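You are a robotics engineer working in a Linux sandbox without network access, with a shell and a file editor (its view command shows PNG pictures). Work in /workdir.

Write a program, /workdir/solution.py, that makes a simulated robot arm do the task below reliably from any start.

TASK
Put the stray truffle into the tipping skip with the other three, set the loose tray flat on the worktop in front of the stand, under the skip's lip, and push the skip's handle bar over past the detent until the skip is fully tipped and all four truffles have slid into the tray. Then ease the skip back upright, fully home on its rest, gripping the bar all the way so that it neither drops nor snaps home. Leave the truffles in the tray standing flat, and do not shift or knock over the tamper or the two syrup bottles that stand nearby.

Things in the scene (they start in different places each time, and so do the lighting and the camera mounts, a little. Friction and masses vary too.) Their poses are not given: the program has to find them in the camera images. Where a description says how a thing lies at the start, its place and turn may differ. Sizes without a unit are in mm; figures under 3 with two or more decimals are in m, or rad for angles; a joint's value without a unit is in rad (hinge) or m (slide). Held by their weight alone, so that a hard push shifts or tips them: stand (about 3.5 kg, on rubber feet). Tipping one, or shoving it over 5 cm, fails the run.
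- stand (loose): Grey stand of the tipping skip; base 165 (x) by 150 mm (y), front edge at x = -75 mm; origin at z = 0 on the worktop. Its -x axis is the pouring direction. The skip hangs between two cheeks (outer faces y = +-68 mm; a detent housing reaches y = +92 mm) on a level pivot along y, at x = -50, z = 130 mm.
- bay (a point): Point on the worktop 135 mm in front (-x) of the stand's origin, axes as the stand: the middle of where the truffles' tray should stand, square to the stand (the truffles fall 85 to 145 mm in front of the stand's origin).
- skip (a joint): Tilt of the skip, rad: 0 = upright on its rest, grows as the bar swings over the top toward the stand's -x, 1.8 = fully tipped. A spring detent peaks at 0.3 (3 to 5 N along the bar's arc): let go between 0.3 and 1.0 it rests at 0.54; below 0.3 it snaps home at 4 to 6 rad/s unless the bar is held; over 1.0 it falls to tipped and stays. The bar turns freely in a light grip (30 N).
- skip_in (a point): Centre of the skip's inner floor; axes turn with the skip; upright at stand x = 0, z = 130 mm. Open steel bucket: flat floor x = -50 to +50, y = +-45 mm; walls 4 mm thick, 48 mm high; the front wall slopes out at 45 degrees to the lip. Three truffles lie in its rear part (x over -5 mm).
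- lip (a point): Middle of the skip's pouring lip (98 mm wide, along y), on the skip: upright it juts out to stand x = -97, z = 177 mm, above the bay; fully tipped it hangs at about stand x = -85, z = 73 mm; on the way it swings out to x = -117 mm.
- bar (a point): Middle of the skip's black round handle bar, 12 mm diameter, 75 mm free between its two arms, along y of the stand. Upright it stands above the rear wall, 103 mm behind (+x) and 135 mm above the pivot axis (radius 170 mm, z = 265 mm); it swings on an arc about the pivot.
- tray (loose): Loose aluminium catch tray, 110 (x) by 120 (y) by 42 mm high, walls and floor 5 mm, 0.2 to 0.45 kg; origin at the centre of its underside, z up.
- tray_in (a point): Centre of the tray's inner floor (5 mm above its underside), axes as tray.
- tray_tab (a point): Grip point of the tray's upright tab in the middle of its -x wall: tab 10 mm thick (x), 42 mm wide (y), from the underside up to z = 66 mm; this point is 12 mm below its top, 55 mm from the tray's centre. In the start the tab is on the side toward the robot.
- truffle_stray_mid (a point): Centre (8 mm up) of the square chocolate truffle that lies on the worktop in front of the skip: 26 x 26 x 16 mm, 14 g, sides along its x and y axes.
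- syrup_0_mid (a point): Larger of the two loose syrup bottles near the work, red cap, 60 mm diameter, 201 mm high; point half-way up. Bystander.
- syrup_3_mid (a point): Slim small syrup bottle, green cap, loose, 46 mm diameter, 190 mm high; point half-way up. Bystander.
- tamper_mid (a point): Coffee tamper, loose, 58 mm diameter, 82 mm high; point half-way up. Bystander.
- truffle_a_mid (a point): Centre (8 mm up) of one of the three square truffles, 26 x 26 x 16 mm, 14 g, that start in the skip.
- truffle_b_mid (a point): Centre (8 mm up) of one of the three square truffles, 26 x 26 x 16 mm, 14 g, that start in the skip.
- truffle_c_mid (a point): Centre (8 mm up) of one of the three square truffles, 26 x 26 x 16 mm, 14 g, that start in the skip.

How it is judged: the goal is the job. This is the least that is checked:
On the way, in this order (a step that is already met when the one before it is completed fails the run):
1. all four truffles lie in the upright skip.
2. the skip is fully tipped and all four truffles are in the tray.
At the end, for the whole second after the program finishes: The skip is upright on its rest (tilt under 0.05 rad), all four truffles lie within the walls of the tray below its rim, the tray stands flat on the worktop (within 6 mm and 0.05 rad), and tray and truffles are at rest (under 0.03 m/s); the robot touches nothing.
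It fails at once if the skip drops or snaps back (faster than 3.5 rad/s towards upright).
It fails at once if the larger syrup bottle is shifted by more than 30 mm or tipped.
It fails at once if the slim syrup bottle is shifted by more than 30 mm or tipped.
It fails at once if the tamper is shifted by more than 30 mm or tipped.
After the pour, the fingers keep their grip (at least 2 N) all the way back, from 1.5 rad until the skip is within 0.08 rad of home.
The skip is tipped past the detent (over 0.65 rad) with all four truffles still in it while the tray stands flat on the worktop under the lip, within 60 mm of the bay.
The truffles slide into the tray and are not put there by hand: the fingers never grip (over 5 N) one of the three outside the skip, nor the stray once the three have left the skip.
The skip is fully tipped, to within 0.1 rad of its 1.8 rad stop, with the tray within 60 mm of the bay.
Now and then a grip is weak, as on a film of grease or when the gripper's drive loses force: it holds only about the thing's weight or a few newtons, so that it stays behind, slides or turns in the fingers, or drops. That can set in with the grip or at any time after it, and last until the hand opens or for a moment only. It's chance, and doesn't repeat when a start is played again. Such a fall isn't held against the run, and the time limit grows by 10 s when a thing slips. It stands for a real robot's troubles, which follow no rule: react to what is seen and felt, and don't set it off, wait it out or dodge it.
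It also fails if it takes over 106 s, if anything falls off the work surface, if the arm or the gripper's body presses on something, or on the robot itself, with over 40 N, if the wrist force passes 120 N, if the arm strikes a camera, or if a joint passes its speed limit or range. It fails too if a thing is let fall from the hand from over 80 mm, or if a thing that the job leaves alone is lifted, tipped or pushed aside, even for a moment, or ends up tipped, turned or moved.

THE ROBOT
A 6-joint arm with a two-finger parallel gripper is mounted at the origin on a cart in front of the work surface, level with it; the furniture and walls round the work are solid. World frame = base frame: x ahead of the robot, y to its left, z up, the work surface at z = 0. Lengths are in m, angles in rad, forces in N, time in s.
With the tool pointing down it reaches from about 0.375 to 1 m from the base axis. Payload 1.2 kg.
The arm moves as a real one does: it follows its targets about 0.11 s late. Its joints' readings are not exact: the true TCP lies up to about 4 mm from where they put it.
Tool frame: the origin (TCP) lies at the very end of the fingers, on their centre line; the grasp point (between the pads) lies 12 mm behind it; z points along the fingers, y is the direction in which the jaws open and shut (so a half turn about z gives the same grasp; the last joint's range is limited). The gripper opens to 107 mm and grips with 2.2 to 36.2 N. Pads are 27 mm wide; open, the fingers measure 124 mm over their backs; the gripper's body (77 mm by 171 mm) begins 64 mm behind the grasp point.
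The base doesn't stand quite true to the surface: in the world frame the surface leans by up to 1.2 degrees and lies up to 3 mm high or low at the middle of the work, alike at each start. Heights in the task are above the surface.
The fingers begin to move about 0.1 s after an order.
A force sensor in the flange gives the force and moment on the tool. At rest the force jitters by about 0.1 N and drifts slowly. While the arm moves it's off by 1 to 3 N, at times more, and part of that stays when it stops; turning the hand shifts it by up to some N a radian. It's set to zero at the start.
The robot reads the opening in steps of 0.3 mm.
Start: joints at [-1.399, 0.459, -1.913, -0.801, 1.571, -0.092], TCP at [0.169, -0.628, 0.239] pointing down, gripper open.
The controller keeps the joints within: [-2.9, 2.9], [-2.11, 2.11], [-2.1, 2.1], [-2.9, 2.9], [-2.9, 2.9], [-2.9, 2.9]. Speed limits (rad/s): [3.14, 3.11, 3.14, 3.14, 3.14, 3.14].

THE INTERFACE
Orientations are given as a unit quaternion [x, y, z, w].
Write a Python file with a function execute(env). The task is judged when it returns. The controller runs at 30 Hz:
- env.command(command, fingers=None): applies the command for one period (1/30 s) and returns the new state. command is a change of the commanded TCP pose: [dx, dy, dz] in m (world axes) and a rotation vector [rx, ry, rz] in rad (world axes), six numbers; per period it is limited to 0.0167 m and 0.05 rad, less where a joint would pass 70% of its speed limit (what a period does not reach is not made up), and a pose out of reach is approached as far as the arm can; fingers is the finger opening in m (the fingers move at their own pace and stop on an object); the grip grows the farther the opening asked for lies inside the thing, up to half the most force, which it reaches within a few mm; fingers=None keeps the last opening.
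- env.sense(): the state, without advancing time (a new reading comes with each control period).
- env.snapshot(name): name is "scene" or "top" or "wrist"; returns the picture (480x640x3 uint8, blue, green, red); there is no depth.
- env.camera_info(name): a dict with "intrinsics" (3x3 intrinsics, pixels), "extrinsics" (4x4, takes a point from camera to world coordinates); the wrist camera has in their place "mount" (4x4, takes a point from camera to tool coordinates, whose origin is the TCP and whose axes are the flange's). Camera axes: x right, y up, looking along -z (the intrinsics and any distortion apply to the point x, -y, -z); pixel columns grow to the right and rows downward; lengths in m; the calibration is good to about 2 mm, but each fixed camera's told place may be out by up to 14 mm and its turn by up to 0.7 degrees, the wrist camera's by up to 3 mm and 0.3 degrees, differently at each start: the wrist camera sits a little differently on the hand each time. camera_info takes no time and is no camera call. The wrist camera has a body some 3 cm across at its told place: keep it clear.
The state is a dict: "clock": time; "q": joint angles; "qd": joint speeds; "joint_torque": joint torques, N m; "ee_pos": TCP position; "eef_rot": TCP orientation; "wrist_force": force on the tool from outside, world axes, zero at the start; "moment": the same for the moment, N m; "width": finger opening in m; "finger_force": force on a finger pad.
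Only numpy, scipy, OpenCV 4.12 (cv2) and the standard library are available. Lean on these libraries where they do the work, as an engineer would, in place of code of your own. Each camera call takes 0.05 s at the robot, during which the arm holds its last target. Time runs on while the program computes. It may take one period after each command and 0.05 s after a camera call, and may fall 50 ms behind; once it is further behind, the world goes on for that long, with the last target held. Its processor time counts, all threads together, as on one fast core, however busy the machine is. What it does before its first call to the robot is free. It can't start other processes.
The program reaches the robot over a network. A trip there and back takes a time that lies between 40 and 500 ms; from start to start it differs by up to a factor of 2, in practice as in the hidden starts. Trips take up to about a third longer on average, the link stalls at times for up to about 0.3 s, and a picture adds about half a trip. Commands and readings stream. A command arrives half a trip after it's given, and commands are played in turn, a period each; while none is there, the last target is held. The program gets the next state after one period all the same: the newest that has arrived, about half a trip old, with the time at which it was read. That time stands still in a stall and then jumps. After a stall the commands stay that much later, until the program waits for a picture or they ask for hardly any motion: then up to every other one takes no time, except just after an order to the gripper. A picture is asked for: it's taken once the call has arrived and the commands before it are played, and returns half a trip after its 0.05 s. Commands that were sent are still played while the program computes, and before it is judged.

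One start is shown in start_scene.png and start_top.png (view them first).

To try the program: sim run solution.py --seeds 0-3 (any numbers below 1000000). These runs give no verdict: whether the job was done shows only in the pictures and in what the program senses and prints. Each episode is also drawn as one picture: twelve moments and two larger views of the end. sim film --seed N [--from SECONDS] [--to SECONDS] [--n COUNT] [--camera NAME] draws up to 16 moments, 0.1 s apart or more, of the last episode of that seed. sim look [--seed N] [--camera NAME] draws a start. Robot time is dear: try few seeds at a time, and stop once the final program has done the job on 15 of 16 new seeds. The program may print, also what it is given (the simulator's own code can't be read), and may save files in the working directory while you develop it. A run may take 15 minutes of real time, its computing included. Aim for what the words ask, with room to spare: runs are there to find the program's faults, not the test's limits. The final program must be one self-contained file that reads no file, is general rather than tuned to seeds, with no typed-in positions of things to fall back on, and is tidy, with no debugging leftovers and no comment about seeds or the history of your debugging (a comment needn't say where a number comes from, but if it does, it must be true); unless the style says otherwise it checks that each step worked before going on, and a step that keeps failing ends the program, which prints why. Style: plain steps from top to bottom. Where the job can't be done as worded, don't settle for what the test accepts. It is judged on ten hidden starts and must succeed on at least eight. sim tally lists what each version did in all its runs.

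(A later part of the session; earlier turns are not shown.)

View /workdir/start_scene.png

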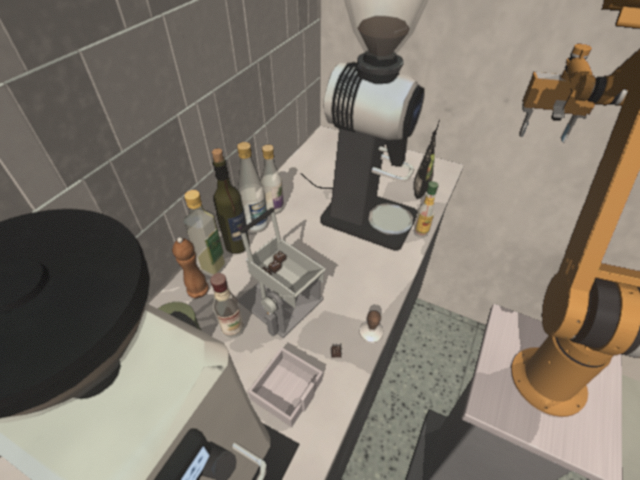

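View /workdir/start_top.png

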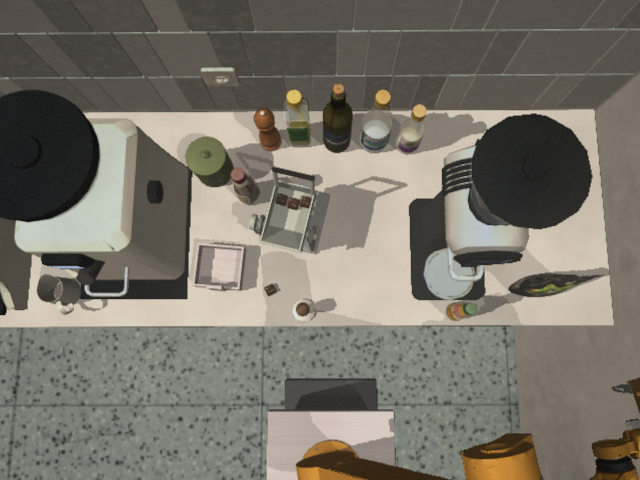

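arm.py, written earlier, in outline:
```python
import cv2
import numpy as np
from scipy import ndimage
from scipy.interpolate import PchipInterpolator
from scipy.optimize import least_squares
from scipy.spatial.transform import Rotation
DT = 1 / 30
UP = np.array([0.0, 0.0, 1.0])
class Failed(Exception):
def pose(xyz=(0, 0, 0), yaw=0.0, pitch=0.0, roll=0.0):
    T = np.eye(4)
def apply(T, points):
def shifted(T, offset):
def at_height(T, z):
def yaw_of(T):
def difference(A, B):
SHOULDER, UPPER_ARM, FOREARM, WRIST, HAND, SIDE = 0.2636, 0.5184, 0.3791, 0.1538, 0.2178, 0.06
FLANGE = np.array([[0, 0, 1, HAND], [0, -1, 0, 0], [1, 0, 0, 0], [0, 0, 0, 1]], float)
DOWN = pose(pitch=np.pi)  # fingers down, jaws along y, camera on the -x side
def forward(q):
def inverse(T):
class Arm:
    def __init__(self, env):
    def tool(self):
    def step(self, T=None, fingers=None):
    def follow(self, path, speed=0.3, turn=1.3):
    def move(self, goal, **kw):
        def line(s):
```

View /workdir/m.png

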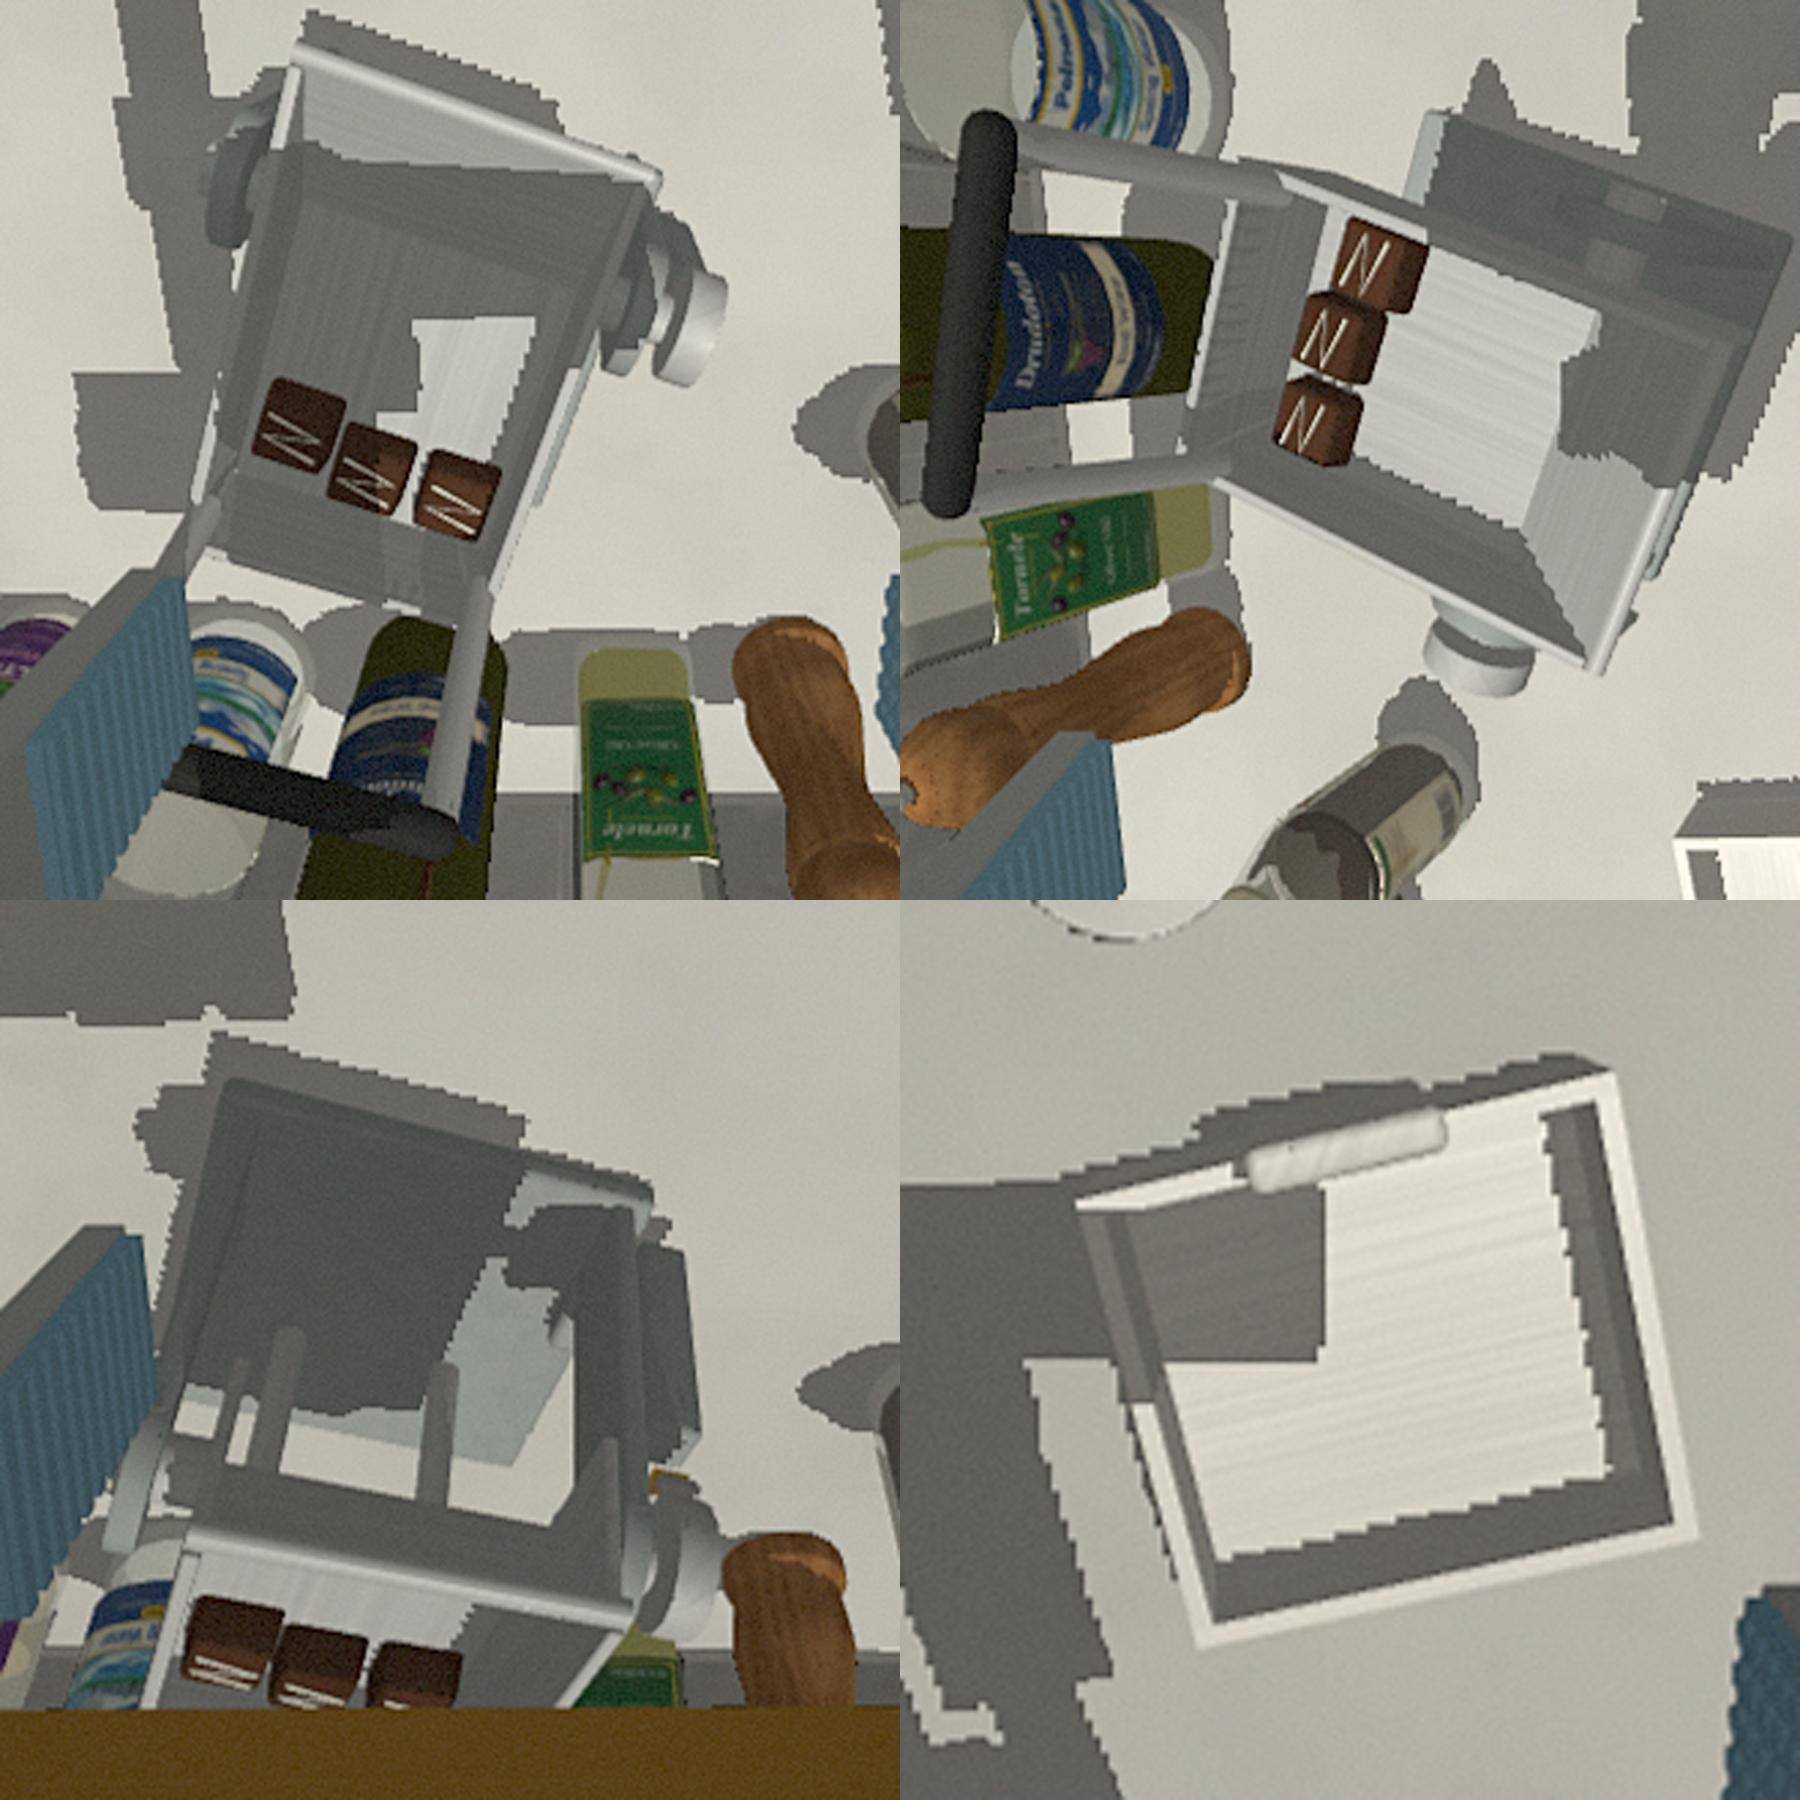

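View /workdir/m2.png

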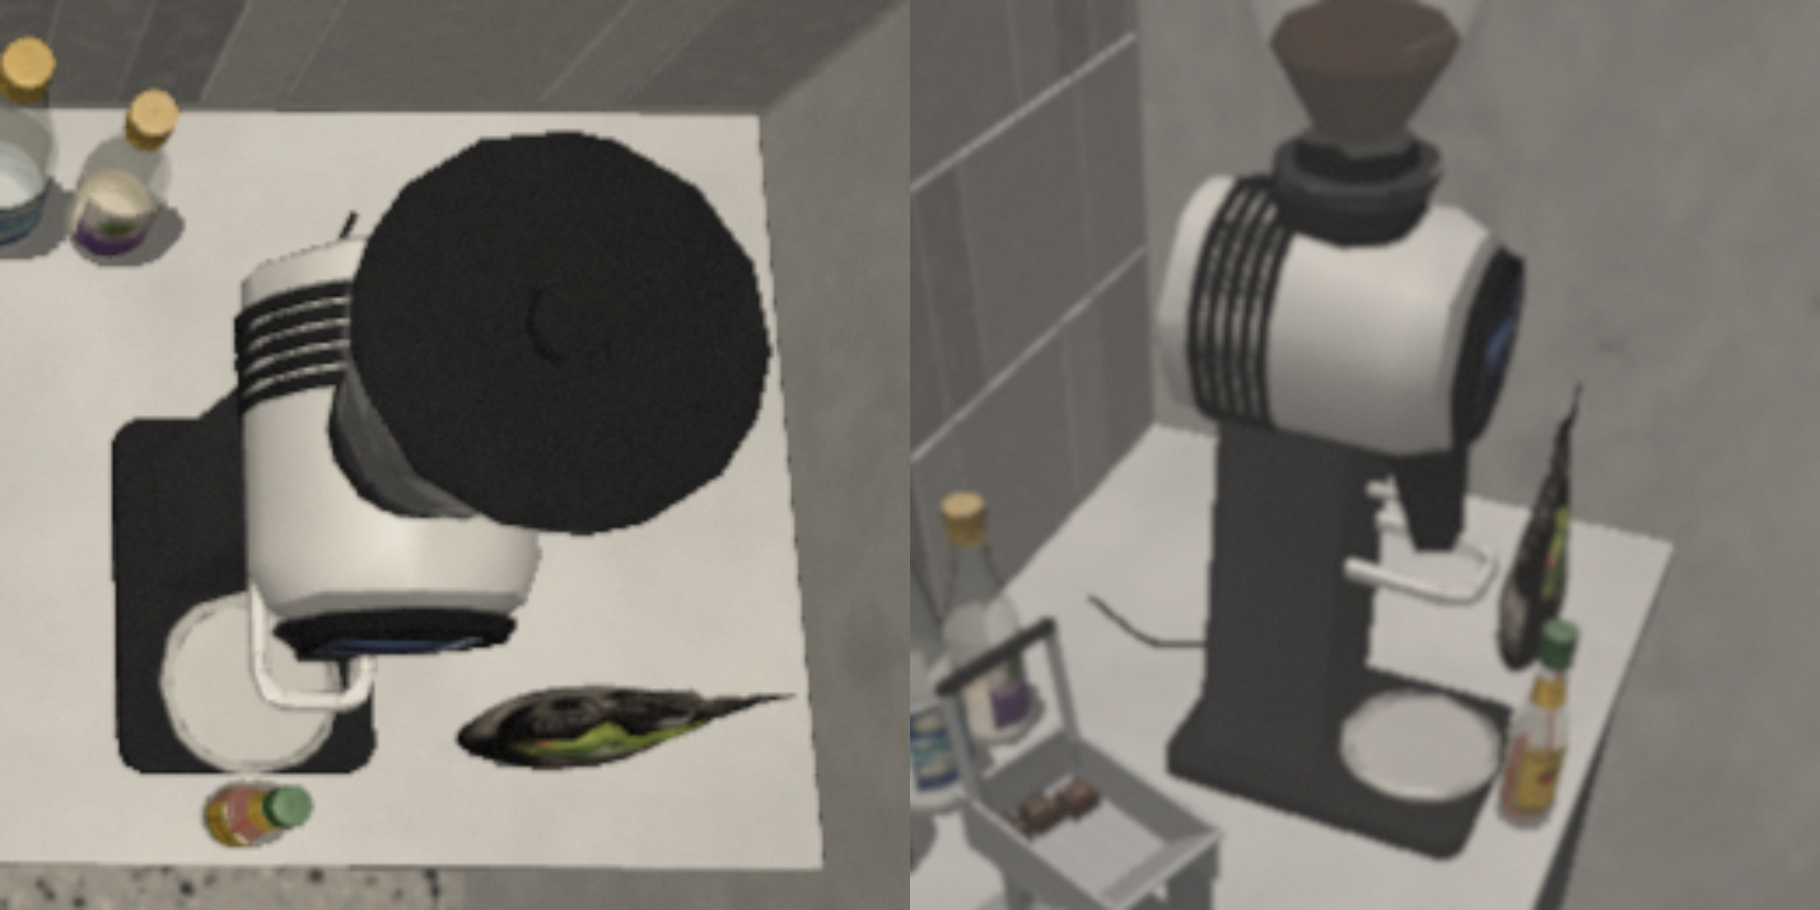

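```bash
cd /workdir; cat > vis.py <<'E'
from arm import *

# ---------------------------------------------------------------- vision

# The free part of the worktop, between the fixed furniture.
AREA_X, AREA_Y = (0.36, 0.82), (-0.21, 0.38)


class View:
    """A picture with the pose of the camera that took it."""

    def __init__(self, image, K, T, usable=None):
        self.image, self.K, self.eye = image.astype(np.float32), np.asarray(K), T[:3, 3]
        self.R = T[:3, :3] * (1, -1, -1)
        self.log = np.log(cv2.GaussianBlur(self.image, (0, 0), 0.6).mean(axis=2) + 8)
        self.usable = np.ones(image.shape[:2], np.uint8) if usable is None else usable

    def project(self, points):
        p = (np.asarray(points) - self.eye) @ self.R @ self.K.T
        return p[..., :2] / p[..., 2:]

    def on_plane(self, pixels, z):
        rays = np.c_[pixels, np.ones(len(pixels))] @ np.linalg.inv(self.K).T @ self.R.T
        return self.eye + rays * (z - self.eye[2]) / rays[:, 2:]


def sample(image, pixels):
    return cv2.remap(image, pixels.astype(np.float32), None, cv2.INTER_LINEAR)


# Strips by which a thing shows from above, in mm: (x0, y0, x1, y1, z, sign); sign 1 is bright, -1 dark.
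TRAY_STRIPS = [(52.5, -57, 52.5, 57, 42, 1), (-52.5, -57, -52.5, 57, 42, 1),
               (-52, 57.5, 52, 57.5, 42, 1), (-52, -57.5, 52, -57.5, 42, 1)]
STAND_STRIPS = [(-97, -47, -97, 47, 178, 1), (-97, 47, 50, 47, 178, 1), (-97, -47, 50, -47, 178, 1),
                (52, -40, 52, 40, 178, 1), (53, -44, 53, 0, 265, -1), (53, 0, 53, 44, 265, -1)]


def search(view, strips, allowed=None):
    """Best match of a thing's strips over all places and turns in the work area."""
    cell = 0.0025
    X, Y = np.meshgrid(np.arange(*AREA_X, cell), np.arange(*AREA_Y, cell), indexing="ij")
    maps = {z: sample(view.log, view.project(np.dstack([X, Y, np.full_like(X, z / 1000)]))) for *_, z, _ in strips}
    mask = 1 if allowed is None else allowed(X, Y)
    best, found = 0, None
    for yaw in np.arange(-0.8, 0.81, 0.04):
        score = 0
        for x0, y0, x1, y1, z, sign in strips:
            ends = apply(pose(yaw=yaw), [(x0, y0, 0), (x1, y1, 0)])[:, :2] / 1000 / cell
            along = (ends[1] - ends[0]) / np.linalg.norm(ends[1] - ends[0])
            reach, full = (2.0, 0.12) if sign > 0 else (4.0, 0.8)
            ridge = 0
            for d in (reach, -reach):
                beside = cv2.warpAffine(maps[z], np.float32([[1, 0, d * along[0]], [0, 1, -d * along[1]]]),
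                                        X.shape[::-1], borderMode=cv2.BORDER_REPLICATE)
                ridge = ridge + np.tanh(sign * (maps[z] - beside) / full) / 2
            score = score + sum(np.roll(ridge, -k, (0, 1)) for k in np.rint(np.linspace(*ends, 14)).astype(int)) / 14
        score = score * mask / len(strips)
        k = np.argmax(score)
        if score.flat[k] > best:
            best, found = score.flat[k], pose((X.flat[k], Y.flat[k], 0), yaw)
    return found, best


def brown_outlines(view):
    """Convex outlines, in pixels, of the chocolate- or wood-brown patches."""
    grid = np.mgrid[0.42:0.7:30j, -0.18:0.35:30j, 0:0:1j].reshape(3, 30, 30).transpose(1, 2, 0)
    pixels = view.project(grid)
    worktop = sample(view.image, pixels)[sample(view.usable, pixels) > 0]
    white = np.percentile(worktop, 70, axis=0)
    blue, green, red = cv2.split(cv2.GaussianBlur(view.image, (0, 0), 0.8) / white.astype(np.float32))
    mask = ((red - (green + blue) / 2 > 0.02 + 0.10 * red) & (green < 0.62) & (red > green * 1.08)).astype(np.uint8) * view.usable
    mask = cv2.morphologyEx(mask, cv2.MORPH_CLOSE, np.ones((3, 3), np.uint8))
    contours, _ = cv2.findContours(mask, cv2.RETR_EXTERNAL, cv2.CHAIN_APPROX_SIMPLE)
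    return [cv2.convexHull(c)[:, 0] for c in contours if cv2.contourArea(c) > 15]
E
cat > t1.py <<'E'
from vis import *
import pickle,time
V=pickle.load(open('d/v_1825.pkl','rb'));O=[]
for s in range(48):
    im=cv2.imread(f'top/{s}.png');v=View(im,V[0][2],V[0][3]);t=time.process_time()
    S,a=search(v,STAND_STRIPS);T,b=search(v,TRAY_STRIPS,lambda X,Y:np.hypot(X-S[0,3],Y-S[1,3])>.12)
    o=im.copy();ar=[]
    for P,st in((S,STAND_STRIPS),(T,TRAY_STRIPS)):
        for x0,y0,x1,y1,z,_ in st:
            p=v.project(apply(P,np.array([(x0,y0,z),(x1,y1,z)])/1000)).round().astype(int);cv2.line(o,p[0],p[1],(0,0,255))
    for c in brown_outlines(v):
        cv2.polylines(o,[c],True,(0,255,0));p=v.on_plane(c,.008);m=p.mean(0)
        if .33<m[0]<.58 and -.21<m[1]<.38: ar.append(int(cv2.contourArea(p[:,:2].astype('f')*1000)))
    print(s,round(a,2),round(b,2),S[:2,3].round(3),round(yaw_of(S),2),T[:2,3].round(3),round(yaw_of(T),2),sorted(ar),round(time.process_time()-t,2))
    O.append(o[130:345,165:405])
cv2.imwrite('m.png',np.vstack([np.hstack(O[i:i+8]) for i in range(0,48,8)]))
E
python3 t1.py
```

View /workdir/m.png

```text
0 0.61 0.6 [ 0.66 -0.01] -0.36 [0.53 0.24] 0.24 [429, 758] 0.82
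1 0.59 0.35 [ 0.633 -0.03 ] 0.08 [0.493 0.283] 0.0 [435, 787] 0.79
2 0.54 0.55 [0.688 0.07 ] -0.28 [0.605 0.285] -0.4 [458, 724] 0.81
3 0.6 0.54 [0.655 0.093] 0.16 [0.5   0.273] 0.4 [410, 780] 0.79
4 0.54 0.4 [0.633 0.075] -0.28 [0.58  0.288] -0.28 [463, 832] 1.21
5 0.67 0.26 [0.678 0.01 ] -0.12 [0.47  0.253] -0.44 [447, 790] 0.88
6 0.56 0.36 [ 0.665 -0.01 ] -0.32 [0.59 0.31] -0.44 [305, 669] 0.83
7 0.54 0.3 [0.678 0.125] -0.2 [0.545 0.338] 0.36 [413, 788] 1.02
8 0.65 0.47 [0.658 0.083] 0.32 [0.575 0.255] -0.04 [451, 872] 0.87
9 0.58 0.45 [ 0.668 -0.007] 0.2 [0.57 0.27] -0.2 [436, 721] 1.37
10 0.61 0.47 [0.673 0.03 ] -0.2 [0.63  0.255] 0.36 [293, 653] 1.34
11 0.71 0.6 [0.65  0.083] -0.16 [0.62  0.275] -0.2 [426, 728] 1.23
12 0.56 0.43 [0.653 0.065] -0.28 [0.548 0.28 ] -0.4 [453, 744, 1456] 0.95
13 0.56 0.6 [ 0.69  -0.045] 0.16 [0.623 0.203] 0.28 [332, 694] 0.86
14 0.52 0.59 [ 0.645 -0.035] 0.24 [0.485 0.21 ] 0.2 [448, 778] 0.82
15 0.58 0.35 [ 0.66  -0.012] -0.32 [0.565 0.208] -0.16 [319, 772] 0.81
16 0.63 0.46 [0.66  0.075] -0.12 [0.538 0.253] 0.36 [450, 791] 0.9
17 0.46 0.5 [ 0.658 -0.055] -0.24 [0.595 0.178] -0.28 [290, 658] 0.84
18 0.55 0.52 [0.668 0.035] -0.2 [0.608 0.265] -0.28 [411, 766] 0.9
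19 0.61 0.48 [0.655 0.025] -0.28 [0.548 0.293] 0.04 [297, 580] 0.86
20 0.59 0.7 [0.67  0.088] 0.04 [0.523 0.243] 0.52 [437, 752] 0.84
21 0.43 0.52 [ 0.65 -0.02] 0.28 [0.613 0.183] 0.28 [328, 593] 0.83
22 0.63 0.41 [ 0.623 -0.037] 0.28 [0.595 0.255] 0.12 [464, 809] 0.81
23 0.57 0.52 [0.673 0.095] -0.28 [0.528 0.313] -0.28 [422, 696] 0.86
24 0.6 0.34 [ 0.665 -0.082] 0.0 [0.595 0.255] -0.4 [471, 861] 1.19
25 0.6 0.69 [0.69  0.048] -0.12 [0.63  0.283] 0.28 [614] 0.82
26 0.69 0.51 [0.658 0.073] 0.16 [0.498 0.29 ] -0.32 [335, 663] 1.23
27 0.55 0.33 [ 0.668 -0.027] -0.16 [0.54 0.31] -0.32 [418, 749] 1.28
28 0.57 0.61 [0.668 0.1  ] -0.32 [0.55  0.268] 0.48 [426, 808] 0.83
29 0.67 0.55 [ 0.643 -0.007] -0.16 [0.615 0.283] -0.12 [412, 735] 0.78
30 0.59 0.61 [0.643 0.073] 0.04 [0.583 0.298] -0.4 [344, 666] 1.03
31 0.62 0.45 [0.65  0.035] 0.0 [0.508 0.29 ] -0.32 [430, 786] 0.87
32 0.59 0.4 [0.655 0.048] -0.12 [0.55 0.28] 0.16 [460, 799] 0.76
33 0.56 0.64 [ 0.645 -0.055] 0.0 [0.585 0.23 ] -0.28 [435, 755] 0.75
34 0.58 0.5 [0.655 0.075] 0.12 [0.553 0.273] 0.44 [295, 594] 0.75
35 0.53 0.53 [ 0.638 -0.07 ] 0.12 [0.598 0.293] 0.4 [196, 540] 0.81
36 0.62 0.42 [0.66 0.08] -0.12 [0.548 0.268] 0.32 [348, 700] 1.03
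37 0.59 0.42 [ 0.63  -0.022] 0.12 [0.575 0.193] -0.44 [428, 693] 0.85
38 0.58 0.46 [ 0.648 -0.062] -0.04 [0.605 0.205] -0.12 [307, 651] 0.92
39 0.56 0.58 [ 0.683 -0.072] 0.04 [0.58 0.2 ] -0.4 [462, 729] 0.94
40 0.61 0.49 [ 0.648 -0.045] -0.48 [0.618 0.278] -0.32 [339, 676] 1.15
41 0.46 0.54 [0.633 0.093] 0.24 [0.578 0.293] 0.08 [358, 765] 0.9
42 0.57 0.54 [ 0.633 -0.057] 0.04 [0.57  0.215] -0.2 [254, 570] 0.79
43 0.51 0.43 [ 0.638 -0.012] 0.08 [0.565 0.255] 0.08 [461, 778] 0.84
44 0.6 0.51 [ 0.643 -0.042] 0.36 [0.553 0.228] -0.16 [444, 702] 1.2
45 0.53 0.58 [0.618 0.095] 0.24 [0.53  0.285] 0.12 [367, 773] 0.79
46 0.64 0.41 [ 0.66 -0.01] 0.08 [0.6   0.173] 0.28 [452, 780] 0.78
47 0.64 0.53 [0.658 0.035] 0.08 [0.54  0.248] 0.4 [417, 787] 0.77
```

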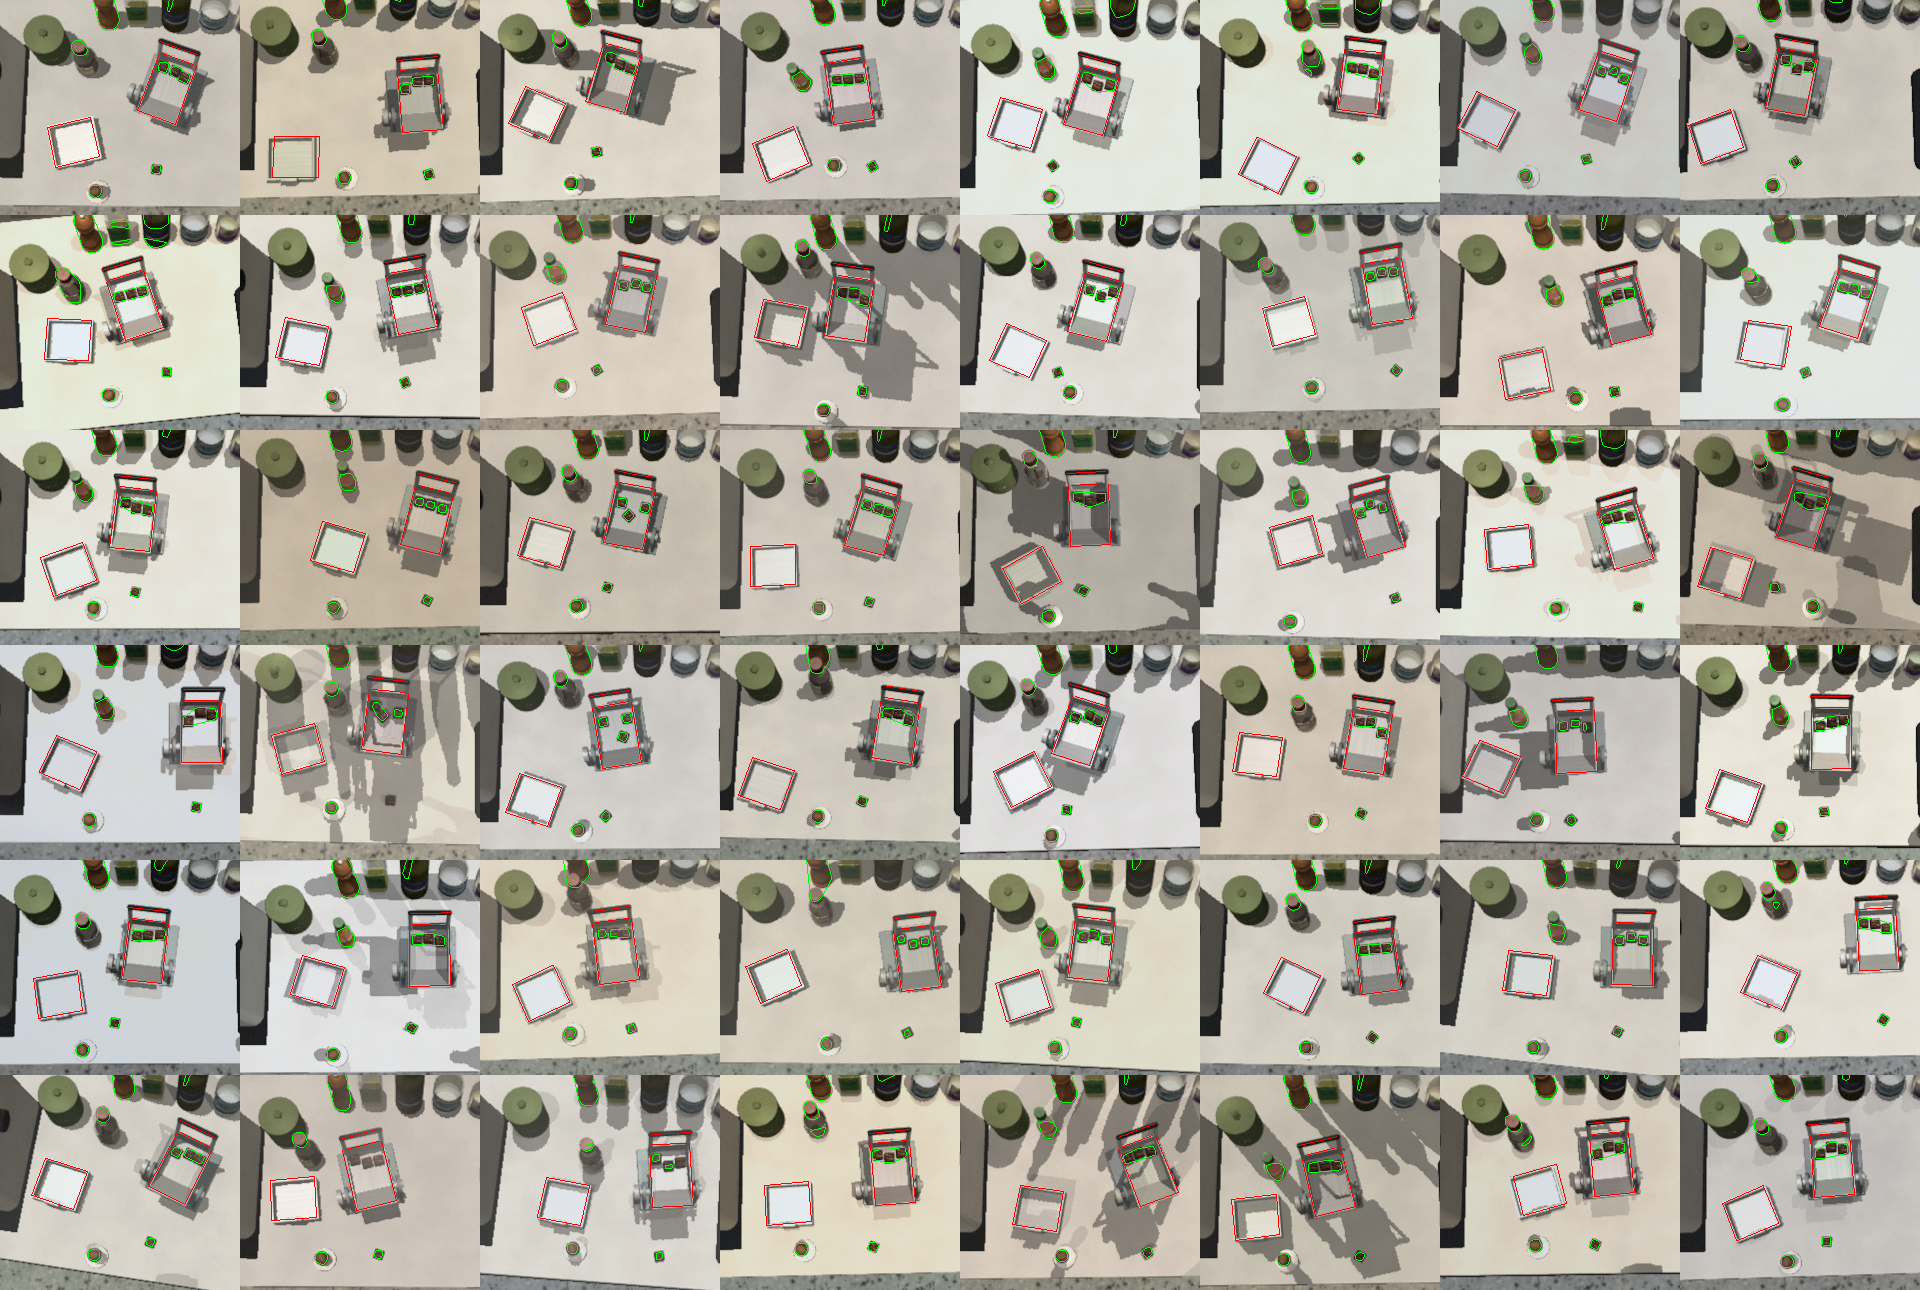

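```bash
cd /workdir; (cat arm.py; tail -n +2 vis.py) > p2.py; cat >> p2.py <<'E'
import pickle,hashlib
def execute(env):
    np.set_printoptions(precision=4,suppress=True,linewidth=200)
    a=Arm(env); V=[]
    def snap(n):
        im=env.snapshot(n); a.state=env.sense(); ci=env.camera_info(n)
        V.append((n,im,ci['intrinsics'],ci['extrinsics'] if n!='wrist' else a.tool@ci['mount'],a.tool))
    snap('top');v=View(*V[0][1:4]);t=a.state['clock']
    S,_=search(v,STAND_STRIPS);T,b=search(v,TRAY_STRIPS,lambda X,Y:np.hypot(X-S[0,3],Y-S[1,3])>.12)
    snap('scene');print(t,a.state['clock'])
    q0=a.state['q']
    view=pose((.45,.08,.33),pitch=-.1)@DOWN
    W=[q0,[-1.25,0.0,-1.9,0.6,0.9,0],[-.6,-0.05,-1.9,1.5,0,0],[-.05,0.15,-1.8,2.1,-.9,0],inverse(view)]
    sp=PchipInterpolator(np.linspace(0,1,5),W)
    a.follow(lambda s:forward(sp(s)),speed=.42)
    a.settle()
    if np.abs(a.state['q']-W[-1]).max()>.2: print('flip');return
    for P in [view,S@pose((-.05,0,.35),pitch=-.35)@DOWN,S@pose((-.08,0,.33),pitch=-.3)@pose(yaw=np.pi/2)@DOWN,pose((T[0,3]-.05,T[1,3]-.06,.22),yaw=np.pi/2)@DOWN,pose((.42,.08,.2),yaw=.5)@DOWN]:
        a.move(P); print(a.settle(),a.state['clock'],a.state['q']); snap('wrist')
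    h=hashlib.md5(V[0][3].tobytes()).hexdigest()[:4];print(h)
    pickle.dump(V,open('/workdir/d/w_%s.pkl'%h,'wb'))
E
for s in 3 25 41 5 20; do sim run p2.py --seeds $s; done; python3 -c "
import pickle,glob,cv2,numpy as np,os
R=[]
for f in sorted(glob.glob('d/w_*'),key=os.path.getmtime):
  V=pickle.load(open(f,'rb'));R.append(np.hstack([v[1] for v in V[2:]]))
cv2.imwrite('m.png',cv2.resize(np.vstack(R),None,fx=.625,fy=.625,interpolation=cv2.INTER_AREA))"
```

View /workdir/m.png

```text
seed 3: ran (21.55 s, 0.36 s of it while the program computed)
  peaks (forces smoothed over 0.04 s; joint_speed as a share of its limit): {'wrist_N': 1.27, 'joint_speed': 0.47}
  printed:
    0.15 0.6917
    44 8.6 [ 0.0517  0.4812 -1.5286  2.6046 -1.5535  0.0574]
    44 11.0833 [ 0.0044  0.5779 -1.2339  2.5526 -1.5981 -0.1027]
    44 14.3833 [-0.0061  0.5507 -1.3446  2.5069 -1.6082 -1.6848]
    44 17.1333 [ 0.3125  0.6611 -1.5713  2.4685 -1.5659 -1.2522]
    44 19.975 [ 0.0524  0.6251 -1.7203  2.3625 -1.5593 -0.4417]
    09a1
seed 3 drawn, picture: /workdir/pics/film_3_3.png
1 run
seed 25: ran (21.72 s, 0.28 s of it while the program computed)
  peaks (forces smoothed over 0.04 s; joint_speed as a share of its limit): {'wrist_N': 1.27, 'joint_speed': 0.46}
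  printed:
    0.15 0.675
    44 8.575 [ 0.0517  0.4812 -1.5286  2.6045 -1.5534  0.0575]
    44 11.2 [-0.0483  0.6129 -1.1709  2.5801 -1.5477  0.0357]
    44 14.4833 [-0.0518  0.5832 -1.2861  2.5308 -1.561  -1.538 ]
    44 17.1917 [ 0.2368  0.8193 -1.2393  2.6421 -1.5668 -1.3279]
    44 20.0917 [ 0.0524  0.6253 -1.7204  2.3625 -1.5592 -0.4416]
    39b9
seed 25 drawn, picture: /workdir/pics/film_4_25.png
1 run
seed 41: ran (21.37 s, 0.28 s of it while the program computed)
  peaks (forces smoothed over 0.04 s; joint_speed as a share of its limit): {'wrist_N': 1.3, 'joint_speed': 0.47}
  printed:
    0.1583 0.6417
    44 8.5333 [ 0.0516  0.4813 -1.5285  2.6045 -1.5537  0.0572]
    44 11.0 [-0.0101  0.5673 -1.2551  2.5483 -1.6438 -0.2295]
    44 14.25 [-0.0265  0.5421 -1.363   2.5053 -1.6506 -1.8191]
    44 16.9417 [ 0.3043  0.8177 -1.243   2.6405 -1.5661 -1.2607]
    44 19.8083 [ 0.0523  0.6255 -1.7202  2.3626 -1.5595 -0.4418]
    511f
seed 41 drawn, picture: /workdir/pics/film_5_41.png
1 run
seed 5: ran (21.35 s, 0.28 s of it while the program computed)
  peaks (forces smoothed over 0.04 s; joint_speed as a share of its limit): {'wrist_N': 23.42, 'joint_speed': 0.47}
  printed:
    0.1167 0.6167
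    44 8.5083 [ 0.0516  0.4813 -1.5285  2.6045 -1.5538  0.0572]
    44 11.1667 [-0.0849  0.6349 -1.1313  2.5988 -1.5332  0.0764]
    44 14.4167 [-0.0863  0.604  -1.2489  2.5481 -1.5471 -1.4948]
    44 16.9333 [-0.0271  1.0228 -0.7972  2.8922 -1.567  -1.5905]
    44 19.7917 [ 0.0523  0.6254 -1.7202  2.3626 -1.5595 -0.4419]
    e5a3
seed 5 drawn, picture: /workdir/pics/film_6_5.png
1 run
seed 20: ran (21.49 s, 0.29 s of it while the program computed)
  peaks (forces smoothed over 0.04 s; joint_speed as a share of its limit): {'wrist_N': 1.27, 'joint_speed': 0.46}
  printed:
    0.1583 0.65
    44 8.5583 [ 0.0517  0.4812 -1.5285  2.6045 -1.5536  0.0574]
    44 11.125 [-0.0244  0.6187 -1.1602  2.5843 -1.567  -0.017 ]
    44 14.3667 [-0.0302  0.5888 -1.2761  2.5353 -1.5789 -1.5937]
    44 17.05 [ 0.1845  0.6658 -1.5617  2.4731 -1.5674 -1.3801]
    44 19.9 [ 0.0524  0.6251 -1.7203  2.3625 -1.5593 -0.4417]
    5a2b
seed 20 drawn, picture: /workdir/pics/film_7_20.png
1 run
```

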